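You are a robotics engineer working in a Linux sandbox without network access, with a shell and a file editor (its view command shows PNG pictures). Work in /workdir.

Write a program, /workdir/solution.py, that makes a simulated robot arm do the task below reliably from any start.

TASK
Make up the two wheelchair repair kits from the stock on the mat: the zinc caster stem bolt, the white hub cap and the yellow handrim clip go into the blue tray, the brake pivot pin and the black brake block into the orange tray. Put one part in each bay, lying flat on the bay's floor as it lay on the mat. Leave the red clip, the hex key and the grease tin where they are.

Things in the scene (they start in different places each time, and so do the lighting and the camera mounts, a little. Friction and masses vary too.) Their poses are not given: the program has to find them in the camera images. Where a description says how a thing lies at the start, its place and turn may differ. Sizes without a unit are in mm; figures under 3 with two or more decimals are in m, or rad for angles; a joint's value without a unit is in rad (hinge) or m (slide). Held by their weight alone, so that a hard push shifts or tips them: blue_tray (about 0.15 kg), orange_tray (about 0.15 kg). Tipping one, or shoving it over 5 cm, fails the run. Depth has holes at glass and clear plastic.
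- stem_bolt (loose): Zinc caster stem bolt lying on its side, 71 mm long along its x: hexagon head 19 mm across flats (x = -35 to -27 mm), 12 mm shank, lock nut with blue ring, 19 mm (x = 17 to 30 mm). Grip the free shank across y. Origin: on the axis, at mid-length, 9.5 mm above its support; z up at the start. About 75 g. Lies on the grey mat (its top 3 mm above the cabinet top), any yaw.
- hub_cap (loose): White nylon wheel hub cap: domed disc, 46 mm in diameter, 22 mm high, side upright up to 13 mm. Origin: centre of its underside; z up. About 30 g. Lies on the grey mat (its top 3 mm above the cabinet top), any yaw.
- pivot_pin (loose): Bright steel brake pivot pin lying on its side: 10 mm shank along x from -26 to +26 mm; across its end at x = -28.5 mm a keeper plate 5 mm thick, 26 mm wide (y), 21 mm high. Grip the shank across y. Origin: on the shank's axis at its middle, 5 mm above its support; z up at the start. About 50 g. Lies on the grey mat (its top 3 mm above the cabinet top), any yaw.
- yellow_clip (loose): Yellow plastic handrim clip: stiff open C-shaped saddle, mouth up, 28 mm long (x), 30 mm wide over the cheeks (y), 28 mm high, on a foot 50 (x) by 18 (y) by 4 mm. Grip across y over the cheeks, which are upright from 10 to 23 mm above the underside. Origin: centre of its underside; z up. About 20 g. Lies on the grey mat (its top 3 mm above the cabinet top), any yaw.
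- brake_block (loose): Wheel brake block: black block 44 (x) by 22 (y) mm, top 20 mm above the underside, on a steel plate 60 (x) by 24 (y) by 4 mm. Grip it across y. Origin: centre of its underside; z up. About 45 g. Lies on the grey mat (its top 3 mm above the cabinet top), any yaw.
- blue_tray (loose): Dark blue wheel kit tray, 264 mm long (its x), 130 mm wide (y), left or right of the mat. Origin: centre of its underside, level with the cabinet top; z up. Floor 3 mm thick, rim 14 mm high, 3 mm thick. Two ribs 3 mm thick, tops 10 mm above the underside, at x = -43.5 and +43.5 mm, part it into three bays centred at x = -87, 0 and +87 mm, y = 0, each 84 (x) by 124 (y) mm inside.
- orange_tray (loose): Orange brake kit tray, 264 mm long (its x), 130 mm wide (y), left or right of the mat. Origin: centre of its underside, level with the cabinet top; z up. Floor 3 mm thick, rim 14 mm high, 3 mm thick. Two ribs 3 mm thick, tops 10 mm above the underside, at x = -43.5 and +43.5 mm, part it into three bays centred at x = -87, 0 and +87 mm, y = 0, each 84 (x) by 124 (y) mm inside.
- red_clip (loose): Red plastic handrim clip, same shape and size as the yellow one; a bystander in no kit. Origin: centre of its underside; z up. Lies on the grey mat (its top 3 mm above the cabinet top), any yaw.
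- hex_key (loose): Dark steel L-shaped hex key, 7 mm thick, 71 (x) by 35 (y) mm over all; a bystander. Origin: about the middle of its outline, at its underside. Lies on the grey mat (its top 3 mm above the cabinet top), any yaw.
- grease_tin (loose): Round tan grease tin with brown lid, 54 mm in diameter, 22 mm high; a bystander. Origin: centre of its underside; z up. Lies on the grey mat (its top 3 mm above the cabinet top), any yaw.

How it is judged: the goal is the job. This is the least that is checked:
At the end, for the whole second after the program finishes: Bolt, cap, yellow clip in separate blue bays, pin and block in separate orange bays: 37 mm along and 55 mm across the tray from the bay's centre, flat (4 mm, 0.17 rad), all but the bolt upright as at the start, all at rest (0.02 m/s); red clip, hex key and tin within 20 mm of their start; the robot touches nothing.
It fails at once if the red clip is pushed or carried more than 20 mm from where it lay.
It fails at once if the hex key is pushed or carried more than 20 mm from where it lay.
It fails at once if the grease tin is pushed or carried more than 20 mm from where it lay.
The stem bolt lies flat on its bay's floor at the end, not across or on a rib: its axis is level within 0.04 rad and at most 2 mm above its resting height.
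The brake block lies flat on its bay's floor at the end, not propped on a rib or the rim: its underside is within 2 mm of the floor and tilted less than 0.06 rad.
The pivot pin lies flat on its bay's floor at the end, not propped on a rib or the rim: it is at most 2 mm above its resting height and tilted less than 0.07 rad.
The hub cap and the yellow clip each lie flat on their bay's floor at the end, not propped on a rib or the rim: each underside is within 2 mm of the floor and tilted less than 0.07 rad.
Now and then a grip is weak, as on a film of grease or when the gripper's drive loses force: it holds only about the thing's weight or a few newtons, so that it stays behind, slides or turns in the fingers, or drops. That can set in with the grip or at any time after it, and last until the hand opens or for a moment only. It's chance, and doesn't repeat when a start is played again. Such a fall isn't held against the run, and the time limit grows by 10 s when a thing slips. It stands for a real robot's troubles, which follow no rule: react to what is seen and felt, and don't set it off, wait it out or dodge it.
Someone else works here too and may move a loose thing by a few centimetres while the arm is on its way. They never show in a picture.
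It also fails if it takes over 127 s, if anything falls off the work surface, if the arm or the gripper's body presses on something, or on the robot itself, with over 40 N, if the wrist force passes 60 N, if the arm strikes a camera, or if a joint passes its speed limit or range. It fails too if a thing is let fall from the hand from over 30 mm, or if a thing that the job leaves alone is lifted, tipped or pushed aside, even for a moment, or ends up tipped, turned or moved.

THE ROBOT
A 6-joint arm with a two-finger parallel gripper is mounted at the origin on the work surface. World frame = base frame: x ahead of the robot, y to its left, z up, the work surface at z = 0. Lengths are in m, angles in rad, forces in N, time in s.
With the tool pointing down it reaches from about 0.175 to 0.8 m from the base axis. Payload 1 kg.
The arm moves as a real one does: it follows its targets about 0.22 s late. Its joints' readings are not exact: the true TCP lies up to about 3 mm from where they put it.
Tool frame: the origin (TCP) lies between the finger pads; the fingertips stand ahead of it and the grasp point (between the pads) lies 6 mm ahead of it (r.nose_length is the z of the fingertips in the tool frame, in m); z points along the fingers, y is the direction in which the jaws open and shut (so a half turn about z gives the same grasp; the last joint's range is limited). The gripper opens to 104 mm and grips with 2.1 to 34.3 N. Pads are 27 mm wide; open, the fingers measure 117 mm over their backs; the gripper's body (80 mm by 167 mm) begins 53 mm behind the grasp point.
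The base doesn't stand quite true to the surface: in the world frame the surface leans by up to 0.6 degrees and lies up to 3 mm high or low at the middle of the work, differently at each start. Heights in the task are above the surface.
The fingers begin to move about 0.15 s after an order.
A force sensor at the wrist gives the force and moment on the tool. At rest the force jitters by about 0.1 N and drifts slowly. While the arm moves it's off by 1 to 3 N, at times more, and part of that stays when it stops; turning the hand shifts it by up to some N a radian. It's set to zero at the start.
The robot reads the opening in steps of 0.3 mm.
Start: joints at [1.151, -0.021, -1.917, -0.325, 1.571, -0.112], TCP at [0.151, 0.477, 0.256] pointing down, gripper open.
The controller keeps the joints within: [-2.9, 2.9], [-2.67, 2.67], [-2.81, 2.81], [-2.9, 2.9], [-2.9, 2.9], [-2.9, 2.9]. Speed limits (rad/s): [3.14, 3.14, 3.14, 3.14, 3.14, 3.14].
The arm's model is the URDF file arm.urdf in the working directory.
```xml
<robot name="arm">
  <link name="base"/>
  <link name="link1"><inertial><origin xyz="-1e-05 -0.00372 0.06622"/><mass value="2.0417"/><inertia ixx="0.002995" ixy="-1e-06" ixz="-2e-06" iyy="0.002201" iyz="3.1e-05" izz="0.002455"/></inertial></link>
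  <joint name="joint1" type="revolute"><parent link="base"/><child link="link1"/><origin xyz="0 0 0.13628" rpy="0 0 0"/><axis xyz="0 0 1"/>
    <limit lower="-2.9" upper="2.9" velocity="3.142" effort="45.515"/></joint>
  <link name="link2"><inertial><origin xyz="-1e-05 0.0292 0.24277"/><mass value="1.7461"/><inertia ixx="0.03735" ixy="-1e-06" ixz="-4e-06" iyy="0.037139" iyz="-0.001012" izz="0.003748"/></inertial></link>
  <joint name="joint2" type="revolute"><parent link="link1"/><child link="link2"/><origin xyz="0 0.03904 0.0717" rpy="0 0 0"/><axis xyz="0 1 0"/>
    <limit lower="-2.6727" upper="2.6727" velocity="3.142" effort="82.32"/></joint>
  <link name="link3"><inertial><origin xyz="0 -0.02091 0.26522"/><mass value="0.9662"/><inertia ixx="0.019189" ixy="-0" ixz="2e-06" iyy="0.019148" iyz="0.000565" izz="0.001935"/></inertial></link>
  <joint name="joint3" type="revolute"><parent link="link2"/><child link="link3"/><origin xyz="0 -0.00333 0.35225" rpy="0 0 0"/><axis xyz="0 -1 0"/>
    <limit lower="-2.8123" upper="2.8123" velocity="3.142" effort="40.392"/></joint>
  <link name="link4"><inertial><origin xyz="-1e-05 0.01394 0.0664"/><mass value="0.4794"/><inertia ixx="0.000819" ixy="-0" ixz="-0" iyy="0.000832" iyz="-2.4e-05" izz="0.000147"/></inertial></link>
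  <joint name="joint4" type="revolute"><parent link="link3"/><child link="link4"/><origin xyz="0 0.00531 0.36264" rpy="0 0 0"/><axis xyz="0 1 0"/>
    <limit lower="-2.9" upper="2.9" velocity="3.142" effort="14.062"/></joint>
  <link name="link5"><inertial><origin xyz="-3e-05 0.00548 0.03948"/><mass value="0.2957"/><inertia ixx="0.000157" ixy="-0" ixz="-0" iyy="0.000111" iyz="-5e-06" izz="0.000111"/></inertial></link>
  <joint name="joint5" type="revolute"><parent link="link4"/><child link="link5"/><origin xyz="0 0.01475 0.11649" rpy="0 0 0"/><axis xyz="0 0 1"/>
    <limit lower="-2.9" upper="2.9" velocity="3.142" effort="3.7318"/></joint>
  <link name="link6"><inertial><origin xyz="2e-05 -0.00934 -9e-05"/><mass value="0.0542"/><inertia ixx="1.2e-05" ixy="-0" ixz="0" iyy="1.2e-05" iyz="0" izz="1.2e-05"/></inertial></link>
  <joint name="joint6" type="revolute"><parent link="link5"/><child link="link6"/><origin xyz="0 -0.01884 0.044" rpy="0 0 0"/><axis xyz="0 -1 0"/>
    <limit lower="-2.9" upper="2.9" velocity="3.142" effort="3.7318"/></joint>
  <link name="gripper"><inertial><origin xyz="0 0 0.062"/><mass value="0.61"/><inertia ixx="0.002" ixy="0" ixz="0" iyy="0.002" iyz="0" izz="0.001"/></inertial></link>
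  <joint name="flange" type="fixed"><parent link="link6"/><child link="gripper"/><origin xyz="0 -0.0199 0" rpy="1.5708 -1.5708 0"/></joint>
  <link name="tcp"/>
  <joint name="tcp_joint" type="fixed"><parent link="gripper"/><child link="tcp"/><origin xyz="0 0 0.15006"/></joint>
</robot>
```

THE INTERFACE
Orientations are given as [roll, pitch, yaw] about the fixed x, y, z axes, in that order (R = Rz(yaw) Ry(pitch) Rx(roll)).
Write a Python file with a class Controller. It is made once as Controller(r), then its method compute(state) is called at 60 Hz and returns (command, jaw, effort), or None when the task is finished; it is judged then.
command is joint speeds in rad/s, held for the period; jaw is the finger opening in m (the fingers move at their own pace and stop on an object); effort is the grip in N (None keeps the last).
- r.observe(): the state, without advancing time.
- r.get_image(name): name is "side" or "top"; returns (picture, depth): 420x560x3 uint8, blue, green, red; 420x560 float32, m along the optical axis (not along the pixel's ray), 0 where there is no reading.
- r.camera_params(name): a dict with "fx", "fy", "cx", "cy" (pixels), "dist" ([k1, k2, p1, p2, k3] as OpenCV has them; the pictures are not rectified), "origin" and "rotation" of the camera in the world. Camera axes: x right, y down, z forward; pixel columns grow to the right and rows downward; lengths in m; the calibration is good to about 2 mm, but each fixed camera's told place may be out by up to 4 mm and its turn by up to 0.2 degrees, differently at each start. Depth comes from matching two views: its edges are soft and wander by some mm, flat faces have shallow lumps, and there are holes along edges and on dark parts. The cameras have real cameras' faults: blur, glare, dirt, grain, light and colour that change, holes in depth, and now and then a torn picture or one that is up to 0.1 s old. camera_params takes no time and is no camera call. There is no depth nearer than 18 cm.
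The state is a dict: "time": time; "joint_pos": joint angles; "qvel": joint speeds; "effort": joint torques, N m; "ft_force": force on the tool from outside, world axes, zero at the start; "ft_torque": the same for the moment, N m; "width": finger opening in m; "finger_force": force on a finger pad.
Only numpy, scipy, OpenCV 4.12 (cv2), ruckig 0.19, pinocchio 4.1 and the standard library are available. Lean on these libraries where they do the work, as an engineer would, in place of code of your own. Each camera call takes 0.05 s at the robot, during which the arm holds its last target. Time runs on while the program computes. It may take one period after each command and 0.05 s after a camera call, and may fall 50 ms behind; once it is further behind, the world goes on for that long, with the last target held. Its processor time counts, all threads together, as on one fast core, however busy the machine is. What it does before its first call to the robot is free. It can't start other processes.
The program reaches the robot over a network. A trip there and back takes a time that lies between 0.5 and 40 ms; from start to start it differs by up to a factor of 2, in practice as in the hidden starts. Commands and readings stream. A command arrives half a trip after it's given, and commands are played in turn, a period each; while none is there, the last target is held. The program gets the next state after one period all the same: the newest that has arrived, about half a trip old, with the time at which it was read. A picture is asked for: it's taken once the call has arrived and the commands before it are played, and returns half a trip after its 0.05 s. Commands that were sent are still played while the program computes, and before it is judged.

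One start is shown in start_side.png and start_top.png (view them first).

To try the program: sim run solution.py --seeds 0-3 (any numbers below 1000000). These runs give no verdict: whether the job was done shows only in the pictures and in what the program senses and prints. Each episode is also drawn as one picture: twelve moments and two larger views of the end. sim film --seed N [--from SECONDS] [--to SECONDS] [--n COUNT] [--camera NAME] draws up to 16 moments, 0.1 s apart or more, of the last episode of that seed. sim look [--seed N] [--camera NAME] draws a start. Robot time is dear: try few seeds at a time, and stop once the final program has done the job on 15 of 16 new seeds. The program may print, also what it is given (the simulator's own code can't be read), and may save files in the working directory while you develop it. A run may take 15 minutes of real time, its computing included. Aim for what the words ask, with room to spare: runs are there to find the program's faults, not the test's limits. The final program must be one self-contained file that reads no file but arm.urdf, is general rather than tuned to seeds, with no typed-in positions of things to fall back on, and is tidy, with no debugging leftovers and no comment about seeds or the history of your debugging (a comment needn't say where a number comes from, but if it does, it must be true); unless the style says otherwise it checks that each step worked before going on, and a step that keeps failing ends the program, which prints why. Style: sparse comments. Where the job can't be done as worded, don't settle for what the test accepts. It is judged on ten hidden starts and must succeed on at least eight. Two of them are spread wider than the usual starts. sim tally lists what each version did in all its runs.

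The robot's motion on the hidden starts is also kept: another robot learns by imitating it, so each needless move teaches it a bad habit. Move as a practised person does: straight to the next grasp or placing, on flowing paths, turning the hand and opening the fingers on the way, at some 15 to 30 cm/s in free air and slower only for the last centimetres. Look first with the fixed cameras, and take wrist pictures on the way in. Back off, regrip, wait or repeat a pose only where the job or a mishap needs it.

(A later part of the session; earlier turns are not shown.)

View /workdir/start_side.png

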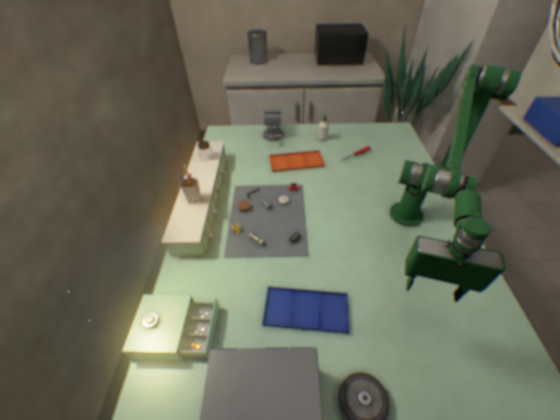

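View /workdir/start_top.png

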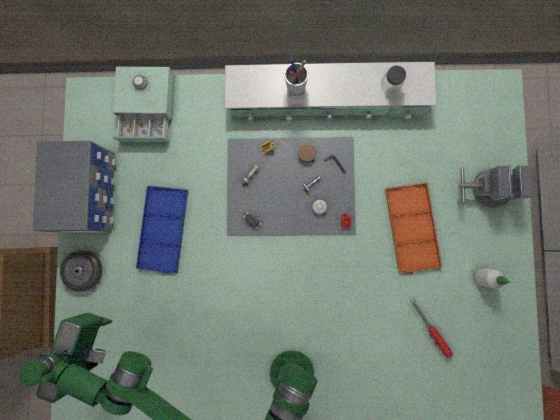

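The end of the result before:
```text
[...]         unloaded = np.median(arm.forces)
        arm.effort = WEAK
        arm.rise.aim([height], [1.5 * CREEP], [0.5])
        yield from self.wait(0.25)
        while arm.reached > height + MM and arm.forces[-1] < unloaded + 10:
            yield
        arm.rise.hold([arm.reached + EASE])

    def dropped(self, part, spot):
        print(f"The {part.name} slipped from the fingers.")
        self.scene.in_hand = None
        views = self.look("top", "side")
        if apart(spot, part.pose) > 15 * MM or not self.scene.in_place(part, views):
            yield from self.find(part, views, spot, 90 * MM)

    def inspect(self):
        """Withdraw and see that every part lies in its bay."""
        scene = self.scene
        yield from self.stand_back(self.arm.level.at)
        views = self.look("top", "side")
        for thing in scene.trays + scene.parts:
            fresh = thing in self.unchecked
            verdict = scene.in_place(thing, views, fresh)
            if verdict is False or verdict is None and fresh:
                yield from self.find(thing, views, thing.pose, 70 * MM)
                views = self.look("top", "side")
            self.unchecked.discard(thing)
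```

```bash
cd /workdir && wc -l solution.py && sed -n 1,520p solution.py
```

```bash
cd /workdir && sed -n 521,1100p solution.py; sim tally
```

```text
1105 solution.py
"""Make up the two wheelchair repair kits from the stock on the mat."""
import itertools
from collections import deque, namedtuple
from operator import attrgetter

import cv2
import numpy as np
import pinocchio as pin
import ruckig

cv2.setNumThreads(1)

MM = 0.001
DT = 1 / 60

# Pictures are rectified onto a grid that lies MID above the work surface.
CELL = 2.5 * MM
CORNER = np.array([0.15, -0.62])
GRID = (280, 496)
MID = 12 * MM
TALL = 45 * MM
# Log BGR to lightness, redness and blueness; hue counts more because shadows leave it alone.
OPPONENT = np.float32([[1 / 3, 1 / 3, 1 / 3], [0, -1.2, 1.2], [1.2, -0.6, -0.6]])

FLOOR, RIB, RIM = 3 * MM, 10 * MM, 14 * MM
BAYS = (-87 * MM, 0.0, 87 * MM)
BAY_HALF = np.array([42, 62]) * MM

START = np.array([1.151, -0.021, -1.917, -0.325, 1.571, -0.112])
PAD_HALF = 13.5 * MM
FINGER = 6.5 * MM
MAX_OPENING = 104 * MM
BODY_HALF = np.array([50, 84]) * MM
BODY_ABOVE_TIPS = 64 * MM
REACH = 0.8
WRIST_RANGE = 2.7

# Heights are those of the fingertips above the work surface.
CRUISE = 62 * MM
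CARRY = 48 * MM
SPEED = 0.28
CREEP = 10 * MM
EASE = 1.5 * MM
GRIP, WEAK = 16.0, 6.0
RELEASE = 14 * MM
ROOM, MIN_ROOM = 14 * MM, 2 * MM
MAX_TRIES = 6

# A grasp may be set off along or across the pads, and with a smaller gap to the part, to miss a neighbour.
ALONG = np.array([0, -4, 4, -8, 8]) * MM
ACROSS = np.array([0, -4, 4, -10, 10, -20, 20]) * MM
GAPS = np.array([15, 11, 8, 5]) * MM

NO_POINTS = np.zeros((0, 2))
Prism = namedtuple("Prism", "outline low high tone")
Fit = namedtuple("Fit", "pose score")
SCORE = attrgetter("score")
Plan = namedtuple("Plan", "cost pose opening tips lengthwise room")


class GiveUp(Exception):
    pass


def turned(points, angle):
    c, s = np.cos(angle), np.sin(angle)
    return np.asarray(points) @ np.array([[c, s], [-s, c]])


def to_world(pose, points):
    return pose[:2] + turned(points, pose[2])


def to_local(pose, points):
    return turned(points - pose[:2], -pose[2])


def carried(pose, before, after):
    """Where a pose ends up when the frame that holds it goes from before to after."""
    return np.r_[to_world(after, to_local(before, pose[:2])), pose[2] + after[2] - before[2]]


def apart(a, b):
    return np.linalg.norm(a[:2] - b[:2])


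def room_round(pose, half, points):
    """Distance from a rectangle to the nearest point, negative if that is inside."""
    beyond = abs(to_local(pose, points)) - half
    distance = np.linalg.norm(np.maximum(beyond, 0), axis=1) + np.minimum(beyond.max(axis=1), 0)
    return distance.min(initial=1.0)


def cramp(room):
    return (max(ROOM - room, 0) / (3 * MM)) ** 2 + 100 * (room < MIN_ROOM)


def box(x0, x1, width, low, high, tone=1.0, y=0.0):
    y0, y1 = y - width / 2, y + width / 2
    return Prism(np.array([[x0, y0], [x1, y0], [x1, y1], [x0, y1]]) * MM, low * MM, high * MM, tone)


def disc(diameter, low, high):
    a = np.linspace(0, 2 * np.pi, 20, endpoint=False)
    return Prism(np.c_[np.cos(a), np.sin(a)] * diameter / 2 * MM, low * MM, high * MM, 1.0)


def blur(image, sigma):
    return cv2.GaussianBlur(image, (0, 0), sigma)


def grown(mask, cells):
    return cv2.dilate(np.uint8(mask), np.ones((2 * cells + 1, 2 * cells + 1), np.uint8)) > 0


def halved(image):
    return cv2.resize(image, None, fx=0.5, fy=0.5, interpolation=cv2.INTER_AREA)


def summed(image):
    return cv2.transform(image, np.ones((1, 3)))


def fill(canvas, cells, value):
    cv2.fillConvexPoly(canvas, cv2.convexHull(np.int32(cells[:, ::-1] * 16)), value, shift=4)


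def crop(image, centre, half):
    i, j = (centre[:2] - CORNER) / CELL
    return cv2.getRectSubPix(image, (2 * half + 1, 2 * half + 1), (j, i))


def vertex(a, b, c):
    """Where the parabola through three samples peaks, relative to the middle one."""
    return float(np.clip((c - a) / max(2 * (2 * b - a - c), 1e-9), -0.5, 0.5))


def average(shots):
    """One picture and depth from three; the median leaves out a torn one."""
    (a, b, c), depths = zip(*shots)
    picture = np.maximum(np.minimum(a, b), np.minimum(np.maximum(a, b), c))
    return picture, sum(depths) / np.maximum(sum(np.float32(d > 0) for d in depths), 1)


class Thing:
    """A shape of prisms. Its colour is relative to the mat's; relief weighs its depth against that."""

    def __init__(self, name, prisms, colour, period=np.pi, relief=0.0, base=FLOOR, shiny=False):
        self.name, self.prisms = name, sorted(prisms, key=lambda p: p.high)
        self.colour, self.period = np.float32(colour), period
        self.relief, self.base, self.shiny = relief, base, shiny
        self.corners = np.vstack([p.outline for p in prisms])
        self.radius = np.linalg.norm(self.corners, axis=1).max()
        self.half = int((self.radius + 26 * MM) / CELL)
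        self.turns = max(1, round(period * self.radius / (5 * MM)))
        self.pose = None
        self.usual = {}
        self.templates = {}

    def template(self, camera, turn, near):
        """Matched filters for the colour and the height that the camera would see."""
        lean = np.round(camera.lean(near), 1)
        key = (camera.name, turn % self.turns, *lean)
        if key not in self.templates:
            fine = np.zeros((4 * self.half + 2, 4 * self.half + 2, 2), np.float32)
            for p in self.prisms:
                outline = turned(p.outline, turn * self.period / self.turns)
                low, high = ((outline + lean * (z + self.base - MID)) * 2 / CELL + 2 * self.half + 0.5
                             for z in (p.low, p.high))
                fill(fine, np.vstack([low, high]), (p.tone, (p.low + p.high) / 2))
                fill(fine, high, (p.tone, p.high))
            tone, height = cv2.split(halved(fine))
            filters = []
            for ideal, surround in ((blur(tone, camera.softness), 2.5), (blur(height, 1.5), 4.0)):
                kernel = ideal - blur(ideal, surround)
                filters.append(kernel / np.sum(kernel * ideal))
            self.templates[key] = cv2.merge(filters)
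        return self.templates[key]

    def silhouette(self, camera, pose=None):
        pose = self.pose if pose is None else pose
        lean = camera.lean(pose)
        mask = np.zeros(GRID, np.uint8)
        for p in self.prisms:
            outline = to_world(pose, p.outline) - CORNER
            fill(mask, np.vstack([outline + lean * (z + self.base - MID) for z in (p.low, p.high)]) / CELL, 1)
        return mask

    def holds(self, thing):
        return (abs(to_local(self.pose, thing.pose[:2])) < self.corners.max(axis=0)).all()

    def edge_points(self, above):
        edges = [np.linspace(a, b, int(np.linalg.norm(b - a) / (4 * MM)) + 2)
                 for p in self.prisms if p.high + self.base > above
                 for a, b in zip(p.outline, np.roll(p.outline, 1, axis=0))]
        return to_world(self.pose, np.vstack([NO_POINTS] + edges))


class Tray(Thing):
    def __init__(self, name, colour):
        rims = [box(-132, 132, 3, 0, 14, y=y) for y in (-63.5, 63.5)]
        ends = [box(x - 1.5, x + 1.5, 130, 0, 14) for x in (-130.5, 130.5)]
        ribs = [box(x - 1.5, x + 1.5, 124, 0, 10) for x in (-43.5, 43.5)]
        super().__init__(name, [box(-132, 132, 130, 0, 3)] + rims + ends + ribs, colour, base=0.0)

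    def bays_under(self, thing):
        corners = to_local(self.pose, to_world(thing.pose, thing.corners))
        return [bay for bay in BAYS if (abs(corners - [bay, 0]) < BAY_HALF).all(axis=1).any()]

    def seats(self, part):
        """Whether the part lies in one bay, clear of the ribs and the rim."""
        corners = to_local(self.pose, to_world(part.pose, part.corners))
        return any((abs(corners - [bay, 0]) < BAY_HALF - 2 * MM).all() for bay in BAYS)


class Part(Thing):
    """A kit part, gripped across its y at its origin with the fingertips grip_z above its support."""

    def __init__(self, name, prisms, colour, tray, width, grip_z, **looks):
        super().__init__(name, prisms, colour, **looks)
        self.tray, self.width, self.grip_z = tray, width * MM, grip_z * MM
        self.length = np.ptp(self.corners[:, 0])
        self.tries, self.misses = 0, []


class Camera:
    def __init__(self, name, params, softness, trust):
        self.name, self.softness, self.trust = name, softness, trust
        self.origin = np.array(params["origin"], float)
        self.rotation = pin.rpy.rpyToMatrix(*params["rotation"])
        self.matrix = np.array([[params["fx"], 0, params["cx"]], [0, params["fy"], params["cy"]], [0, 0, 1]])
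        self.dist = np.array(params["dist"], float)
        pixels = np.float32(np.dstack(np.meshgrid(np.arange(560), np.arange(420)))).reshape(-1, 1, 2)
        rays = cv2.undistortPoints(pixels, self.matrix, self.dist).reshape(420, 560, 2)
        self.rays = cv2.transform(rays, self.rotation)

    def lean(self, near):
        """How far a point seems to shift on the grid, per unit of its height."""
        return (near[:2] - self.origin[:2]) / (self.origin[2] - MID)

    def cloud(self, depth):
        depth = depth[::2, ::2]
        points = (self.rays[::2, ::2] * depth[..., None])[depth > 0] + self.origin
        cells = (points[:, :2] - CORNER) / CELL
        return points[((cells > 0) & (cells < GRID)).all(axis=1)]

    def fit_surface(self, depth):
        """The work surface z = a x + b y + c as this camera's depth has it."""
        points = self.cloud(depth)
        terms = np.c_[points[:, :2], np.ones(len(points))]
        plane = np.zeros(3)
        for band in (25, 10, 5, 4):
            near = abs(terms @ plane - points[:, 2]) < band * MM
            plane = np.linalg.lstsq(terms[near], points[near, 2], rcond=None)[0]
        normal = np.r_[-plane[:2], 1]
        self.descent = cv2.transform(self.rays, normal[None])
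        self.altitude = np.float32(self.origin @ normal - plane[2])
        return plane

    def rectify_onto(self, plane):
        grid_to_ground = np.array([[0, CELL, CORNER[0]], [CELL, 0, CORNER[1]], [0, 0, 1]])
        ground_to_ray = np.vstack([np.eye(2, 3), plane + [0, 0, MID]]) - np.outer(self.origin, [0, 0, 1])
        camera_to_grid = np.linalg.inv(self.rotation.T @ ground_to_ray @ grid_to_ground)
        self.maps = cv2.initUndistortRectifyMap(self.matrix, self.dist, camera_to_grid, np.eye(3),
                                                GRID[::-1], cv2.CV_32FC1)


class View:
    """One camera's picture on the grid: colour, height and what the arm leaves in sight."""

    LOG = np.log(np.arange(256, dtype=np.float32) + 12)

    def __init__(self, camera, picture, depth):
        self.camera = camera
        picture = cv2.remap(picture, *camera.maps, cv2.INTER_LINEAR)
        self.colour = cv2.transform(cv2.LUT(picture, self.LOG), OPPONENT)
        read = np.float32(depth > 0)
        height = (camera.altitude + camera.descent * depth) * read
        height, read = (blur(cv2.remap(a, *camera.maps, cv2.INTER_LINEAR), 0.8) for a in (height, read))
        self.height = height / np.maximum(read, 0.05)
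        tall = abs(self.height) > TALL
        tall |= (read < 0.5) & grown(tall, 8)
        tall[[0, -1]] = tall[:, [0, -1]] = True
        self.clear = ~grown(tall, 2)
        self.bench = np.median(self.colour[::8, ::8][self.clear[::8, ::8]], axis=0)
        self.contrast = None

    def sight(self, thing, pose=None, margin=0):
        """The share of the thing, and of a margin of cells round it, that the arm does not hide."""
        mask = grown(thing.silhouette(self.camera, pose), margin)
        return np.count_nonzero(self.clear & mask) / max(np.count_nonzero(mask), 1)

    def tray_share(self, tray):
        """1 on the tray's colour, 0 on the bench's."""
        share = cv2.transform(self.colour, tray.colour[None]) - self.bench @ tray.colour
        return np.clip(share / (tray.colour @ tray.colour), 0, 1)

    def tray_evidence(self, tray, centre, half):
        """The steps in the tray's colour, evened out so that those behind dirt on the lens count too."""
        share, clear = crop(self.tray_share(tray), centre, half), crop(np.float32(self.clear), centre, half)
        steps = (share - blur(share * clear, 3) / (blur(clear, 3) + 1e-3)) * clear
        steps *= 0.7 / (blur(abs(steps), 3) + 0.1)
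        return cv2.merge([steps, np.zeros_like(steps)])

    def pallor(self, trays):
        """High on the bench's pale green, low on the dull grey mat; and where it is neither tray nor raised."""
        light, red, _ = cv2.split(blur(self.colour - self.bench, 1))
        covered = grown(sum(tray.silhouette(self.camera) for tray in trays), 3) | grown(self.height > 15 * MM, 1)
        return light - 3 * red, self.clear & ~covered

    def separate(self, sheets):
        """Take the bench, the mat and the trays out of the picture, leaving what lies on them."""
        layers = np.zeros(GRID, np.uint8)
        for k, sheet in enumerate(sheets):
            layers[sheet.silhouette(self.camera) > 0] = k + 1
        flat = self.clear & (self.height < 10 * MM)
        colour, layer, flat = self.colour[2::4, 2::4], layers[2::4, 2::4], flat[2::4, 2::4]
        ground, tones = np.empty_like(self.colour), []
        for k in range(1 + len(sheets)):
            own = flat & (layer == k)
            tones.append(np.median(colour[own if own.any() else layer == k], axis=0))
            rest = colour - tones[k]
            field = np.zeros_like(rest)
            for spread in (0.2, 0.08, 0.05):
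                weight = own / (1 + summed((rest - field) ** 2) / spread ** 2) ** 2
                field = blur(rest * weight[..., None], 2) / (blur(weight, 2) + 1e-3)[..., None]
            cv2.copyTo(cv2.resize(field + tones[k], GRID[::-1]), np.uint8(layers == k), ground)
        self.contrast = self.colour - blur(ground, self.camera.softness)
        self.backdrop = np.float32(tones - tones[1])[layers]
        seams = np.float32(cv2.morphologyEx(layers, cv2.MORPH_GRADIENT, np.ones((3, 3), np.uint8)) > 0)
        self.sure = 1 - np.minimum(1.8 * blur(seams, 1.5 * self.camera.softness), 0.95)

    def evidence(self, thing, taken, centre, half):
        """Colour and height evidence for the thing in a window of the grid."""
        free, sure = crop(np.float32(self.clear & ~taken), centre, half), crop(self.sure, centre, half)
        seen, wanted = crop(self.contrast, centre, half), thing.colour - crop(self.backdrop, centre, half)
        dot, seen2, wanted2 = summed(seen * wanted), summed(seen ** 2), summed(wanted ** 2)
        share = dot / (wanted2 + 0.01) * dot ** 2 / (seen2 * wanted2 + 1e-6)
        if thing.shiny:
            # Bright steel can come out lighter or darker than the mat, but it always has fine detail.
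            light = seen[..., 0] * sure
            detail = blur(abs(light - blur(light, 2 * self.camera.softness)), 1) / 0.05
            share = (np.minimum(detail, 1.5) + np.clip(share if self.camera.name == "top" else abs(share), -1, 1.5)) / 2
        tone = np.tanh(1.6 * np.maximum(share, -0.4)) * sure
        height = np.clip(crop(self.height, centre, half) - FLOOR, -8 * MM, thing.prisms[-1].high + 5 * MM)
        return cv2.merge([tone * free * self.camera.trust, height * free * thing.relief])


class Scene:
    """Where everything is, as far as the two fixed cameras can tell."""

    def __init__(self, r):
        self.cameras = {"top": Camera("top", r.camera_params("top"), softness=0.7, trust=1.0),
                        "side": Camera("side", r.camera_params("side"), softness=1.3, trust=0.5)}
        blue, orange = Tray("blue tray", (0, 0, 0.7)), Tray("orange tray", (0, 0.7, -0.6))
        clip = [box(-25, 25, 18, 0, 4), box(-14, 14, 22, 4, 10),
                box(-14, 14, 6, 8, 28, y=-12), box(-14, 14, 6, 8, 28, y=12)]
        cap = Part("hub cap", [disc(46, 0, 14), disc(38, 14, 19), disc(24, 19, 22)], (0.4, 0.05, -0.08),
                   blue, width=46, grip_z=4, period=0.0, relief=0.5)
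        yellow = Part("yellow clip", clip, (0, 0.15, -0.8), blue, width=30, grip_z=6, relief=0.2)
        block = Part("brake block", [box(-30, 30, 24, 0, 4, tone=0.4), box(-22, 22, 22, 4, 20)], (-0.4, 0, 0),
                     orange, width=22, grip_z=6.5, relief=0.7)
        # The bolt's ends look much alike, so its model has the dark tail at both.
        bolt = Part("stem bolt", [box(-41, 41, 11, 4, 14, tone=0), box(-22, 22, 11, 4, 15),
                                  box(-31, -22, 21, 0, 18), box(22, 31, 21, 0, 18)], (0.3, 0.06, -0.18),
                    blue, width=12, grip_z=3, relief=0.3)
        pivot = Part("pivot pin", [box(-21, 31, 9, 1, 9), box(-26, -21, 26, 0, 21)], (0.25, 0, 0),
                     orange, width=10, grip_z=1.5, period=2 * np.pi, relief=0.2, shiny=True)
        tin = Thing("grease tin", [disc(54, 0, 22)], (-0.2, 0.33, -0.46), period=0.0, relief=0.5)
        red = Thing("red clip", clip, (-0.5, 0.9, -0.5), relief=0.2)
        key = Thing("hex key", [box(-35.5, 35.5, 7, 0, 7, y=-14), box(28.5, 35.5, 35, 0, 7)], (-0.55, 0, 0),
                    period=2 * np.pi)
        self.trays = [blue, orange]
        self.parts = [pivot, block, bolt, cap, yellow]
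        # The plainest to see come first, so that none is mistaken for a fainter one.
        self.things = [tin, cap, red, yellow, bolt, block, key, pivot]
        self.lookalikes = bolt, pivot
        self.in_hand = None
        self.plane = np.zeros(3)

    def surface(self, near):
        return self.plane[:2] @ near[:2] + self.plane[2]

    def support(self, part):
        return FLOOR * any(sheet.holds(part) for sheet in [self.mat] + self.trays)

    def survey(self, shots):
        stills = {camera: average([shot[name] for shot in shots]) for name, camera in self.cameras.items()}
        top, side = stills
        # Depth tells the surface's lean well but its height only roughly, so that is drawn towards zero.
        self.plane = np.mean([camera.fit_surface(depth) for camera, (_, depth) in stills.items()], axis=0)
        self.plane[2] -= 0.65 * self.surface(CORNER + np.array(GRID) * CELL / 2)

        def rectified():
            for camera in stills:
                camera.rectify_onto(self.plane)
            return [View(camera, *still) for camera, still in stills.items()]

        # The cameras disagree by some mm; both are moved to a weighted mean of where they see the mat.
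        views = rectified()
        for tray in self.trays:
            tray.pose = self.find_tray(tray, views)
        edges = self.find_mat(views)
        gap = (edges[1] - edges[0]).mean(axis=1)
        shift = gap * [0.5, 0.35]
        top.origin[:2] += shift
        side.origin[:2] += shift - gap
        length, width = np.ptp(edges[0], axis=1) / MM
        self.mat = Thing("mat", [box(-length / 2, length / 2, width, 0, 3)], (0, 0, 0), base=0.0)
        self.mat.pose = np.r_[edges[0].mean(axis=1) + shift, 0]
        for tray in self.trays:
            tray.pose[:2] += shift

        views = rectified()
        points = top.cloud(stills[top][1])
        self.fixtures = points[(points[:, 2] > BODY_ABOVE_TIPS - 6 * MM) & (points[:, 2] < 0.22)][:, :2]
        for view in views:
            sheets = sum(sheet.silhouette(view.camera) for sheet in [self.mat] + self.trays)
            view.camera.clutter = grown((view.height > 10 * MM) & ~grown(sheets, 8), 4)
        self.find_things(views)
        for thing in self.things + self.trays:
            thing.pose, score = self.fit(thing, views, thing.pose, 10 * MM)
            if score < 0.3 and thing in self.parts + self.trays:
                raise GiveUp(f"the {thing.name} is not to be seen")
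            for view in self.useful(thing, views):
                pose, score = self.fit(thing, [view], thing.pose, 8 * MM)
                thing.usual[view.camera.name] = Fit(pose - thing.pose, score)

    def find_mat(self, views):
        """The mat's edges [[x0, x1], [y0, y1]] as each camera has them; it lies square on the bench."""
        pallors = [view.pallor(self.trays) for view in views]
        middle = cv2.minMaxLoc(cv2.blur(sum(pallor * plain for pallor, plain in pallors), (110, 110)))[2][::-1]
        edges = np.zeros((len(views), 2, 2))
        for axis, end in itertools.product((0, 1), (0, 1)):
            outward, across = 2 * end - 1, slice(max(middle[1 - axis] - 45, 0), middle[1 - axis] + 45)
            steps = [outward * np.median(np.moveaxis(np.gradient(pallor, axis=axis) * plain, axis, 0)[:, across], axis=1)
                     for pallor, plain in pallors]
            cells = np.clip(middle[axis] + outward * np.arange(30, 120), 7, GRID[axis] - 8)
            rough = cells[np.convolve(sum(steps), np.hanning(7), "same")[cells].argmax()]
            for n, profile in enumerate(steps):
                k = rough - 5 + profile[rough - 5:rough + 6].argmax()
                edges[n, axis, end] = CORNER[axis] + CELL * (k + vertex(*profile[k - 1:k + 2]))
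        for view, seen in zip(views, edges):
            seen += np.transpose([view.camera.lean(corner) for corner in seen.T]) * (MID - FLOOR)
        return edges

    def find_things(self, views):
        for thing in self.things:
            thing.pose = None
        scores = {}
        for thing in self.things:
            thing.pose, scores[thing] = self.search(thing, views, self.mat.pose, self.mat.corners.max())
        # Dirt on a lens can make either of the two steel parts pass for the other.
        a, b = self.lookalikes
        poses, a.pose, b.pose = (a.pose, b.pose), None, None
        swapped = [self.search(a, views, poses[1], 15 * MM), self.search(b, views, poses[0], 15 * MM)]
        if sum(fit.score for fit in swapped) > scores[a] + scores[b]:
            poses = [fit.pose for fit in swapped]
        a.pose, b.pose = poses

    def find_tray(self, tray, views):
        mask = np.any([(view.tray_share(tray) > 0.5) & view.clear for view in views], axis=0)
        mask = cv2.morphologyEx(np.uint8(mask), cv2.MORPH_OPEN, np.ones((23, 23), np.uint8))
        patches = cv2.findContours(mask, cv2.RETR_EXTERNAL, cv2.CHAIN_APPROX_SIMPLE)[0]
        if not patches:
            raise GiveUp(f"the {tray.name} is not to be seen")
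        corners = cv2.boxPoints(cv2.minAreaRect(max(patches, key=cv2.contourArea)))[:, ::-1] * CELL + CORNER
        long = max(np.diff(corners[:3], axis=0), key=np.linalg.norm)
        return self.fit(tray, views, np.r_[corners.mean(axis=0), np.arctan2(long[1], long[0])], 50 * MM).pose

    def windows(self, thing, views, centre, reach):
        half = thing.half + int(reach / CELL)
        for view in views:
            if thing in self.trays:
                yield view.camera, view.tray_evidence(thing, centre, half)
                break
            if view.contrast is None:
                view.separate([self.mat] + self.trays)
            taken = np.zeros(GRID, np.uint8)
            for other in self.others(thing):
                if apart(other.pose, centre) < 1.5 * half * CELL:
                    taken |= other.silhouette(view.camera)
            yield view.camera, view.evidence(thing, grown(taken, 2) | view.camera.clutter, centre, half)

    def others(self, thing):
        return [t for t in self.things if t not in (thing, self.in_hand) and t.pose is not None]

    def fit(self, thing, views, guess, reach):
        """The best pose within reach of the guess, climbing from the guess's yaw."""
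        windows = list(self.windows(thing, views, guess, reach))
        maps = {}

        def peak(turn):
            turn %= thing.turns
            if turn not in maps:
                maps[turn] = sum(cv2.matchTemplate(evidence, thing.template(camera, turn, guess), cv2.TM_CCORR)
                                 for camera, evidence in windows)
            return maps[turn].max()

        turn = round(guess[2] * thing.turns / thing.period) if thing.period else 0
        while max(peak(turn - 1), peak(turn + 1)) > peak(turn):
            turn = max(turn - 1, turn + 1, key=peak)
        best = maps[turn % thing.turns]
        i, j = np.unravel_index(best.argmax(), best.shape)
        scores = np.pad(best, 1, mode="reflect")
        cell = np.array([i + vertex(*scores[i:i + 3, j + 1]), j + vertex(*scores[i + 1, j:j + 3])])
        yaw = (turn + vertex(peak(turn - 1), peak(turn), peak(turn + 1))) * thing.period / thing.turns
        return Fit(np.r_[guess[:2] + (cell - len(best) // 2) * CELL, yaw], float(peak(turn)))

    def search(self, thing, views, centre, reach):
        """The best pose at any yaw: a pass at half the resolution, then fits to its best finds."""
        windows = [(camera, halved(evidence)) for camera, evidence in self.windows(thing, views, centre, reach)]
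        finds = []
        for turn in range(0, thing.turns, 3):
            scores = sum(cv2.matchTemplate(evidence, halved(thing.template(camera, turn, centre)), cv2.TM_CCORR)
                         for camera, evidence in windows)
            _, score, _, (j, i) = cv2.minMaxLoc(scores)
            place = centre[:2] + (2 * np.array([i, j]) - int(reach / CELL)) * CELL
            finds.append(Fit(np.r_[place, turn * thing.period / thing.turns], score))
        return max((self.fit(thing, views, find.pose, 12 * MM) for find in sorted(finds, key=SCORE)[-3:]), key=SCORE)
```

```text

    def in_place(self, thing, views, fresh=False):
        """Whether the thing lies where it is thought to; None if the arm hides it.
        A fresh one has just been put down, so its pose is known only roughly and is taken from the picture."""
        views = [v for v in self.useful(thing, views)
                 if self.shows(v, thing, thing.pose) and thing.usual[v.camera.name].score > 0.15]
        if not views:
            return None
        from_top = views[0].camera.name == "top"
        slack = (7 if from_top and not fresh else 12) * MM
        bias = thing.usual[views[0].camera.name].pose * (len(views) == 1 and not fresh)
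        for reach, share in ((slack + 5 * MM, 0.7), (45 * MM, 0.4)):
            fit = self.fit(thing, views, thing.pose, reach)
            pose = fit.pose - bias
            swing = abs(np.sin(pose[2] - thing.pose[2])) * thing.radius * (thing.period > 0)
            if apart(pose, thing.pose) < slack and swing < 1.5 * slack and self.convinces(thing, views, fit, share):
                if fresh and from_top:
                    thing.pose = pose
                return True
        return False

    def useful(self, thing, views):
        return views[:1] if thing in self.trays else views

    def shows(self, view, thing, pose):
        return view.sight(thing, pose) > (0.4 if thing in self.trays else 0.85)

    def convinces(self, thing, views, fit, share=0.4):
        return fit.score > share * sum(thing.usual[v.camera.name].score * v.sight(thing, fit.pose) for v in views)

    def relocate(self, thing, views, centre, reach):
        """Find the thing anew; the top camera, whose view comes first, must see it there."""
        is_tray, views = thing in self.trays, self.useful(thing, views)
        if is_tray:
            fit = max((self.fit(thing, views, centre + [0, 0, turn], reach) for turn in (-0.2, 0, 0.2)), key=SCORE)
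        else:
            fit = self.search(thing, views, centre, reach)
        whole = self.shows(views[0], thing, fit.pose) if is_tray else views[0].sight(thing, fit.pose, 3) > 0.97
        if not whole or not self.convinces(thing, views, fit):
            return False
        if is_tray:
            for part in filter(thing.holds, self.others(None)):
                part.pose = carried(part.pose, thing.pose, fit.pose)
        thing.pose = fit.pose
        return True

    def done(self, part):
        tray = part.tray
        earlier = [p for p in self.parts[:self.parts.index(part)] if p.tray is tray and tray.seats(p)]
        return tray.seats(part) and tray.bays_under(part) not in map(tray.bays_under, earlier)

    def choose(self, part, options, lying=False):
        """The plan that best trades its own cost against room for the fingers and the gripper's body."""
        near = options[0].pose
        things = [t for t in self.others(part) + self.trays if apart(t.pose, near) < t.radius + 0.25]
        fixtures = self.fixtures[np.linalg.norm(self.fixtures - near[:2], axis=1) < 0.3]
        points, best = {}, None
        for plan in sorted(options, key=lambda plan: plan.cost + cramp(plan.room)):
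            if best is not None and plan.cost + cramp(plan.room) >= best.cost:
                break
            if plan.tips not in points:
                points[plan.tips] = np.vstack([NO_POINTS] + [t.edge_points(plan.tips - MM) for t in things])
            # Each finger sweeps from its open place to the part; a wall under a lying part is not in its way.
            inner = lying * (part.length if plan.lengthwise else part.width) / 2
            outer = plan.opening / 2 + FINGER
            fingers = min(room_round(np.r_[to_world(plan.pose, [0, side * (inner + outer) / 2]), plan.pose[2]],
                                     [PAD_HALF, (outer - inner) / 2], points[plan.tips]) for side in (-1, 1))
            rooms = [plan.room, fingers, room_round(plan.pose, BODY_HALF, fixtures),
                     3 * (REACH - np.linalg.norm(plan.pose[:2]))]
            cost = plan.cost + sum(map(cramp, rooms))
            if best is None or cost < best.cost:
                best = plan._replace(cost=cost, room=min(rooms))
        return best

    def plan_grasp(self, part, hand_yaw):
        """Across the part at its usual height; where it is hemmed in, end to end or above the tray's walls."""
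        usual = self.support(part) + part.grip_z
        ways = {(usual, False): 0}
        if part.period:
            ways[usual, True] = 12
        if any(room_round(t.pose, t.corners.max(axis=0), part.pose[None, :2]) < part.radius for t in self.trays):
            ways.update({(RIB + EASE, False): 40, (RIM + EASE, False): 50})
        options = []
        for (tips, lengthwise), extra in ways.items():
            extra += 10 * part.misses.count((tips, lengthwise)) ** 2
            span = part.length if lengthwise else part.width
            yaws = [part.pose[2] + lengthwise * np.pi / 2] if part.period else hand_yaw + np.arange(-6, 6) * np.pi / 12
            for yaw, along, across, gap in itertools.product(yaws, ALONG, ACROSS, GAPS):
                opening = span + 2 * (gap + abs(across))
                if opening <= MAX_OPENING and (part.period or not along):
                    pose = np.r_[part.pose[:2] + turned([along, across], yaw), yaw]
                    cost = extra + (along / (3 * MM)) ** 2 + abs(across) / (4 * MM) + abs(np.sin(yaw - hand_yaw))
                    options.append(Plan(cost, pose, opening, tips, lengthwise, gap))
        return self.choose(part, options, lying=True)

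    def tallest_between(self, part, a, b):
        """The height of the tallest thing that the part passes over on the way from a to b."""
        way = np.r_[(a[:2] + b[:2]) / 2, np.arctan2(b[1] - a[1], b[0] - a[0])]
        return max([RIM] + [t.base + t.prisms[-1].high for t in self.others(part)
                            if room_round(way, [apart(a, b) / 2, 0], t.pose[None, :2]) < t.radius + part.width / 2])

    def plan_place(self, part, grasp, width):
        """A free bay, with the part's length across the tray."""
        tray = part.tray
        taken = {bay for other in self.others(part) for bay in tray.bays_under(other)}
        turns = [0.0 if grasp.lengthwise else np.pi / 2] if part.period else np.arange(12) * np.pi / 12
        options = []
        for bay, turn, shift in itertools.product(BAYS, turns, (0, -12 * MM, 12 * MM)):
            pose = np.r_[to_world(tray.pose, [bay, shift]), tray.pose[2] + turn]
            cost = 10 * apart(pose, grasp.pose) + abs(np.sin(pose[2] - grasp.pose[2])) + abs(shift) / (6 * MM)
            options.append(Plan(cost + 1000 * (bay in taken), pose, width + RELEASE, FLOOR + part.grip_z, False, ROOM))
        return self.choose(part, options)


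class Axes:
    """Jerk-limited motion of a few coordinates that can be aimed anew at any time."""

    def __init__(self, at):
        n = len(at)
        self.generator, self.input, self.output = ruckig.Ruckig(n, DT), ruckig.InputParameter(n), ruckig.OutputParameter(n)
        self.input.synchronization = ruckig.Synchronization.Phase
        self.hold(at)

    def hold(self, at):
        self.at = self.goal = np.array(at, float)
        self.left, self.moving = 0.0, False
        self.input.current_position = list(at)
        self.input.current_velocity = self.input.current_acceleration = [0.0] * len(at)

    def aim(self, goal, speed, acceleration, end_speed=0.0, duration=None):
        self.goal = np.array(goal, float)
        self.input.target_position = list(goal)
        self.input.target_velocity = [end_speed] * len(goal)
        self.input.max_velocity = list(speed)
        self.input.max_acceleration = list(acceleration)
        self.input.max_jerk = [7 * a for a in acceleration]
        self.input.minimum_duration = duration
        self.left, self.moving = np.inf, True

    def step(self):
        if not self.moving:
            return
        try:
            result = self.generator.update(self.input, self.output)
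        except ruckig.RuckigError:
            # Ruckig can fail numerically on a state very near to rest; the move then starts from rest.
            self.input.current_velocity = self.input.current_acceleration = [0.0] * len(self.at)
            result = self.generator.update(self.input, self.output)
        self.output.pass_to_input(self.input)
        self.at = np.array(self.output.new_position)
        self.left = self.output.trajectory.duration - self.output.time
        if result == ruckig.Result.Finished and not any(self.input.target_velocity):
            self.hold(self.goal)


class Arm:
    """Steers the fingertips, pointing down: x, y and yaw in level, the height over the surface in rise."""

    def __init__(self, r, surface):
        self.model = pin.buildModelFromUrdf("arm.urdf")
        self.data = self.model.createData()
        self.tcp = self.model.getFrameId("tcp")
        self.nose, self.surface = r.nose_length, surface
        self.state = r.observe()
        # Speeds add to the controller's own target, from which the readings sag by some mrad.
        read = np.array(self.state["joint_pos"])
        self.q = np.where(abs(read - START) < 0.01, START, read)
        self.jaw, self.effort = self.state["width"], GRIP
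        self.level, self.rise = Axes(self.pose(self.q)), Axes([0.0])
        self.forces = deque(maxlen=30)
        self.take_up_surface()

    def frame(self, q):
        pin.framesForwardKinematics(self.model, self.data, q)
        return self.data.oMf[self.tcp]

    def pose(self, q):
        return np.r_[self.frame(q).translation[:2], q[0] - q[5]]

    def read_height(self):
        x, y, z = self.frame(np.array(self.state["joint_pos"])).translation
        return z - self.nose - self.surface(np.array([x, y]))

    def take_up_surface(self):
        self.reached = self.frame(self.q).translation[2] - self.nose - self.surface(self.level.at)
        self.rise.hold([self.reached])
        self.sent = deque([self.reached] * 8, maxlen=8)

    @property
    def height(self):
        return self.rise.at[0]

    def push(self):
        """The upward force on the hand, beyond what it was a moment ago."""
        return self.forces[-1] - np.median(self.forces)

    def nearest_yaw(self, pose):
        """The pose with the half turn that the wrist reaches soonest, keeping off its stops."""
        bearing = np.arctan2(pose[1], pose[0])
        yaws = pose[2] + np.pi * (round((bearing - pose[2]) / np.pi) + np.arange(-1, 2))
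        yaws = yaws[abs(bearing - yaws) < WRIST_RANGE]
        return np.r_[pose[:2], min(yaws, key=lambda yaw: abs(yaw - self.level.at[2]) + 0.15 * abs(bearing - yaw))]

    def head_for(self, pose):
        way = abs(pose[:2] - self.level.at[:2])
        share = way.max() / np.linalg.norm(way) if way.max() > MM else 1.0
        self.level.aim(pose, [SPEED * share] * 2 + [1.6], [0.65 * share] * 2 + [4.0])

    def brake(self):
        velocity = np.array(self.level.input.current_velocity)
        self.head_for(self.level.at + 0.3 * velocity)

    def about_to_hide(self, thing, camera):
        """Whether the gripper's body or the wrist is nearly in the camera's line of sight to the thing."""
        hand = self.pose(np.array(self.state["joint_pos"]))
        wrist = np.r_[hand[:2] * (1 - 0.08 / np.linalg.norm(hand[:2])), np.arctan2(hand[1], hand[0])]
        sight = thing.pose[:2] - np.outer(self.reached + np.array([0.07, 0.16, 0.25]), camera.lean(thing.pose))
        room = min(room_round(hand, [30 * MM, BODY_HALF[1]], sight[:2]), room_round(wrist, [0.11, 0.04], sight[2:]))
        return room < 45 * MM

    def step(self):
        self.level.step()
        self.rise.step()
        x, y, yaw = self.level.at
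        place = np.array([x, y, self.surface(self.level.at) + self.height + self.nose])
        rotation = pin.rpy.rpyToMatrix(np.pi, 0, yaw)
        q = self.q.copy()
        for _ in range(2):
            frame = self.frame(q)
            error = np.r_[place - frame.translation, pin.log3(rotation @ frame.rotation.T)]
            jacobian = pin.computeFrameJacobian(self.model, self.data, q, self.tcp, pin.LOCAL_WORLD_ALIGNED)
            q += np.linalg.solve(jacobian, error)
        speeds = (q - self.q) / DT
        speeds /= max(1.0, abs(speeds).max() / 2.6)
        self.q += speeds * DT
        # The arm follows after seven periods, with a time constant of 0.12 s.
        self.sent.append(self.height)
        self.reached += (self.sent[0] - self.reached) * (1 - np.exp(-DT / 0.12))
        self.forces.append(self.state["ft_force"][2])
        return speeds, self.jaw, self.effort


class Controller:
    def __init__(self, r):
        self.r = r
        self.scene = Scene(r)
        self.arm = Arm(r, self.scene.surface)
        self.felt = None
        self.unchecked = set()
        self.script = self.job()

    def compute(self, state):
        self.arm.state = state
        try:
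            next(self.script)
        except StopIteration:
            return None
        return self.arm.step()

    def job(self):
        try:
            self.survey()
            while self.pending():
                while self.pending():
                    yield from self.transfer(self.next_part())
                yield from self.inspect()
            print("Both kits are made up.")
        except GiveUp as reason:
            print(f"Stopped: {reason}.")
            self.arm.brake()
            yield from self.wait(0.6)

    def survey(self):
        for tries_left in (2, 1, 0):
            try:
                self.scene.survey([{name: self.r.get_image(name) for name in self.scene.cameras} for _ in range(3)])
                return
            except GiveUp:
                if not tries_left:
                    raise
            finally:
                self.arm.take_up_surface()

    def pending(self):
        return [part for part in self.scene.parts if not self.scene.done(part)]

    def next_part(self):
        """The first part still to do, unless it is hemmed in and one beside it has more room."""
        def room(part):
            return min(self.scene.plan_grasp(part, self.arm.level.at[2]).room, 9 * MM)

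        pending = self.pending()
        close = [part for part in pending if apart(part.pose, pending[0].pose) < 0.1]
        return max(close, key=room) if len(close) > 1 else close[0]

    def transfer(self, part):
        part.tries += 1
        self.unchecked.discard(part)
        if part.tries > MAX_TRIES:
            raise GiveUp(f"the {part.name} is not in its bay after {MAX_TRIES} tries")
        grasp = yield from self.pick(part)
        if grasp and (yield from self.place(part, grasp)):
            self.unchecked.add(part)

    def look(self, *names):
        return [View(self.scene.cameras[name], *self.r.get_image(name)) for name in names]

    def wait(self, seconds):
        for _ in range(round(seconds / DT)):
            yield

    def rise_to(self, height, duration=None):
        self.arm.rise.aim([height], [0.2], [0.9], duration=duration)

    def travel(self, pose, height, opening=None, watch=(), lead=0.5):
        """Lift and swing over to the pose until it is lead seconds away, looking at the watched things
        as late as the first of them is in sight. False if one of them had been moved."""
        arm = self.arm
        start = arm.reached
        self.rise_to(height)
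        while arm.height < min(start + 9 * MM, 30 * MM):
            yield
        arm.head_for(arm.nearest_yaw(pose))
        yield
        if start > height + 20 * MM:
            self.rise_to(height, duration=max(arm.level.left - lead / 2, 0))
        while True:
            there = arm.level.left <= lead and -6 * MM < arm.height - height < 15 * MM
            if opening is not None and (there or arm.reached > 30 * MM):
                arm.jaw = opening
            if watch and (there or opening is not None and arm.level.left < lead + 0.3
                          and arm.about_to_hide(watch[0], self.scene.cameras["top"])):
                if not (yield from self.confirm(watch)):
                    return False
                watch = ()
            if there:
                return True
            yield

    def lower(self, height, lowest=None):
        """Go down to the height and creep on to the lowest, if given. The height of a contact, if one is felt."""
        arm = self.arm
        arm.rise.aim([height], [0.13], [0.5], end_speed=0.0 if lowest is None else -CREEP)
        while arm.rise.left > 0 if lowest is None else arm.reached > lowest:
            yield
            if self.scene.in_hand:
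                touch = arm.push() > (2.5 if arm.rise.left < 0 else 5.0)
            else:
                touch = arm.push() > 6.0 or arm.state["finger_force"] > 0.8
            if touch and arm.reached < 40 * MM:
                arm.rise.hold([arm.reached + EASE])
                return arm.reached
        if lowest is not None:
            arm.rise.hold([arm.reached + EASE / 2])
        return None

    def ease_off(self, gap):
        """Lift the fingertips off what they touch; friction in the joints holds so small a move back."""
        arm = self.arm
        start, goal = arm.read_height(), arm.reached + gap
        arm.rise.hold([goal + EASE])
        for _ in range(round(0.4 / DT)):
            if arm.read_height() > start + 0.25 * gap:
                break
            yield
        arm.rise.hold([goal])

    def stand_back(self, spot, distance=0.2):
        """Draw the hand aside, inwards from a tray or back from the mat, so that the top camera sees the spot."""
        if abs(spot[1]) > distance:
            way = np.array([0, -np.sign(spot[1]) * distance])
        else:
            way = -spot[:2] * min(distance / np.linalg.norm(spot[:2]), 0.55)
        yield from self.travel(np.r_[spot[:2] + way, self.arm.level.at[2]], CRUISE + 10 * MM, lead=0.0)

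    def confirm(self, things):
        """Look on the way in. False if something is not where it was; it has then been found again."""
        scene = self.scene
        views = self.look("top")
        verdicts = {thing: scene.in_place(thing, views) for thing in things}
        if verdicts[things[0]] is None or False in verdicts.values():
            views += self.look("side")
            verdicts = {thing: verdict or scene.in_place(thing, views) for thing, verdict in verdicts.items()}
        moved = [thing for thing in things if verdicts[thing] is False]
        for thing in moved:
            print(f"The {thing.name} has been moved.")
            yield from self.find(thing, views, thing.pose, 70 * MM)
        return not moved

    def find(self, thing, views, centre, reach):
        for distance in (0.2, 0.27):
            if self.scene.relocate(thing, views, centre, reach):
                return
            yield from self.stand_back(centre, distance)
            views = self.look("top", "side")
            reach += 50 * MM
        if not self.scene.relocate(thing, views, centre, reach):
            raise GiveUp(f"the {thing.name} cannot be found")

    def update(self, things):
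        """Use a moment when the hand stands still to see whether these have stayed where they were."""
        views = self.look("top")
        for thing in things:
            verdict = self.scene.in_place(thing, views[:1], fresh=thing in self.unchecked)
            if verdict is False:
                if len(views) == 1:
                    views += self.look("side")
                verdict = self.scene.relocate(thing, views, thing.pose, 70 * MM)
            if verdict:
                self.unchecked.discard(thing)
            yield

    def pick(self, part):
        """The grasp that holds the part, or None."""
        scene, arm = self.scene, self.arm
        plan = yield from self.approach(part)
        if plan is None:
            return None
        if not ((yield from self.reach_down(part, plan)) and (yield from self.grip(part, plan))):
            print(f"The fingers got no hold of the {part.name}.")
            part.misses.append((plan.tips, plan.lengthwise))
            yield from self.stand_back(part.pose)
            yield from self.find(part, self.look("top", "side"), part.pose, 70 * MM)
            return None
        # The fingers have centred and squared the part.
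        hand = arm.level.at
        yaw = hand[2] + plan.lengthwise * np.pi / 2
        yaw += np.pi * round((part.pose[2] - yaw) / np.pi)
        part.pose = np.r_[to_world(hand, to_local(hand, part.pose[:2]) * [1, 0]), yaw]
        scene.in_hand = part
        return plan._replace(pose=hand)

    def approach(self, part):
        """Travel to above the part and make sure of it; the plan for the grasp, if one is still needed."""
        scene, arm = self.scene, self.arm
        hand_yaw, plan = arm.level.at[2], None
        for _ in range(MAX_TRIES):
            if scene.done(part):
                return None
            plan, before = scene.plan_grasp(part, hand_yaw), plan
            if plan.room < MIN_ROOM:
                raise GiveUp(f"there is no room to grip the {part.name}")
            watch = [part] + [t for t in scene.others(part) if apart(t.pose, part.pose) < 0.14]
            if before is not None and np.allclose(plan.pose, before.pose):
                watch = ()
            if (yield from self.travel(plan.pose, CRUISE, plan.opening, watch)):
                return plan
        raise GiveUp(f"the {part.name} does not stay in one place")

    def reach_down(self, part, plan):
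        """Bring the fingertips to gripping height. The cameras give the surface only to some mm, so the
        first grasp feels for it; a flat part or one that has left the mat is also neared by feel."""
        support = self.scene.support(part)
        if self.felt is None:
            contact = yield from self.lower(support + 6 * MM, support - 9 * MM)
            if contact is None or contact > support + 8 * MM:
                return False
            self.felt = contact - support
            yield from self.ease_off(plan.tips - support)
            return True
        tips = plan.tips + self.felt
        if self.scene.mat.holds(part) and part.grip_z > 2 * MM and plan.room > 7 * MM:
            return (yield from self.lower(tips)) is None
        contact = yield from self.lower(max(tips + 4 * MM, (RIM + self.felt + MM) * (plan.room < 7 * MM)), tips - 2 * MM)
        if contact is not None:
            yield from self.ease_off(EASE)
        return contact is None or contact < tips + 4 * MM

    def grip(self, part, plan):
        """Close on the part and start to lift it, gripping anew if the hold is felt to be weak."""
        arm = self.arm
        height = arm.height
        if plan.lengthwise:
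            least, most = 0.5 * part.length, part.length + 3 * MM
        else:
            least, most = part.width - 3 * MM, part.width + (12 if part.misses else 4) * MM
        for _ in range(MAX_TRIES):
            arm.jaw, arm.effort = 0.0, GRIP
            start = arm.state["time"]
            yield
            yield from self.update(self.scene.trays + [p for p in self.scene.parts if p in self.unchecked])
            widths = deque([0.0, MAX_OPENING], maxlen=4)
            while np.ptp(widths) > 0.5 * MM or arm.state["time"] < start + 0.35:
                widths.append(arm.state["width"])
                yield
            if not least < arm.state["width"] < most:
                break
            self.rise_to(CARRY + part.grip_z)
            while arm.state["finger_force"] > WEAK and arm.height < height + 12 * MM:
                yield
            if arm.state["finger_force"] > WEAK:
                return True
            print(f"The grip on the {part.name} is weak.")
            arm.rise.hold([height])
            arm.jaw = plan.opening
            yield from self.wait(0.35)
        arm.jaw = plan.opening
        yield from self.wait(0.3)
        return False

    def place(self, part, grasp):
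        scene, arm = self.scene, self.arm
        while not (yield from self.while_held(self.deliver(part, grasp))):
            spot = arm.pose(np.array(arm.state["joint_pos"]))
            arm.brake()
            if arm.height < arm.reached:
                arm.rise.hold([arm.reached])
            self.rise_to(CRUISE + 10 * MM)
            yield from self.wait(0.6)
            if arm.state["width"] < 3 * MM:
                yield from self.dropped(part, spot)
                return False
        width = arm.state["width"]
        arm.jaw = min(width + RELEASE, MAX_OPENING)
        part.pose = carried(part.pose, grasp.pose, arm.level.at)
        scene.in_hand = None
        start = arm.state["time"]
        yield
        yield from self.update([t for t in scene.others(part) if scene.mat.holds(t)])
        while arm.state["width"] < width + 4 * MM:
            if arm.state["time"] > start + 2:
                raise GiveUp(f"the fingers do not let go of the {part.name}")
            yield
        return True

    def while_held(self, steps):
        """Run the steps; False as soon as the fingers close further, for the part is then slipping out."""
        held = self.arm.state["width"]
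        for _ in steps:
            if self.arm.state["width"] < held - 3 * MM:
                return False
            yield
        return True

    def deliver(self, part, grasp):
        scene, arm = self.scene, self.arm
        held_at = grasp.tips - scene.support(part)
        for _ in range(MAX_TRIES):
            plan = scene.plan_place(part, grasp, arm.state["width"])
            # High enough to clear things even if the part turns in the fingers and hangs down.
            height = max(CARRY + held_at, scene.tallest_between(part, arm.level.at, plan.pose) + part.radius)
            if (yield from self.travel(plan.pose, height, watch=[part.tray])):
                break
        else:
            raise GiveUp(f"the {part.tray.name} does not stay in one place")
        floor = FLOOR + self.felt
        contact = yield from self.lower(floor + held_at + 3 * MM, floor + part.grip_z - 4 * MM)
        if contact is None:
            return
        if contact > floor + part.grip_z + 5 * MM:
            yield from self.settle(floor + part.grip_z + EASE)
        elif contact < floor + 2 * MM:
            # Fingertips that touch the floor would drag the tray as they open.
            yield from self.ease_off(EASE)

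    def settle(self, height):
        """The part has slid or turned in the fingers: hold it loosely and let the floor level it."""
        arm = self.arm
        unloaded = np.median(arm.forces)
        arm.effort = WEAK
        arm.rise.aim([height], [1.5 * CREEP], [0.5])
        yield from self.wait(0.25)
        while arm.reached > height + MM and arm.forces[-1] < unloaded + 10:
            yield
        arm.rise.hold([arm.reached + EASE])

    def dropped(self, part, spot):
        print(f"The {part.name} slipped from the fingers.")
        self.scene.in_hand = None
        views = self.look("top", "side")
        if apart(spot, part.pose) > 15 * MM or not self.scene.in_place(part, views):
            yield from self.find(part, views, spot, 90 * MM)

    def inspect(self):
        """Withdraw and see that every part lies in its bay."""
        scene = self.scene
        yield from self.stand_back(self.arm.level.at)
        views = self.look("top", "side")
        for thing in scene.trays + scene.parts:
            fresh = thing in self.unchecked
version 1, dev/capture.py: 4 runs, on seeds 0-3; peak wrist force 0 N, highest fall 0 mm, largest shift of a thing to be left alone 0 mm
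version 2, dev/capture.py: 16 runs, on seeds 4-19; peak wrist force 0 N, highest fall 0 mm, largest shift of a thing to be left alone 0 mm
version 3, dev/dyn.py: 1 runs, on seeds 2; peak wrist force 49 N, highest fall 0 mm, largest shift of a thing to be left alone 0 mm
version 4, dev/logged.py: 2 runs, on seeds 2-3; peak wrist force 24 N, highest fall 0 mm, largest shift of a thing to be left alone 0 mm
version 5, dev/logged.py: 4 runs, on seeds 4-7; peak wrist force 8 N, highest fall 0 mm, largest shift of a thing to be left alone 0 mm
version 6, dev/logged.py: 6 runs, on seeds 8-13; peak wrist force 7 N, highest fall 0 mm, largest shift of a thing to be left alone 0 mm
version 7, dev/logged.py: 2 runs, on seeds 14-15; peak wrist force 10 N, highest fall 30 mm, largest shift of a thing to be left alone 0 mm
version 8, dev/logged.py: 2 runs, on seeds 16-17; peak wrist force 9 N, highest fall 27 mm, largest shift of a thing to be left alone 0 mm
version 9, dev/logged.py: 3 runs, on seeds 17-19; peak wrist force 12 N, highest fall 32 mm, largest shift of a thing to be left alone 0 mm
version 10, dev/logged.py: 2 runs, on seeds 17-18; peak wrist force 6 N, highest fall 34 mm, largest shift of a thing to be left alone 0 mm
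The program as it stands hasn't run.
```

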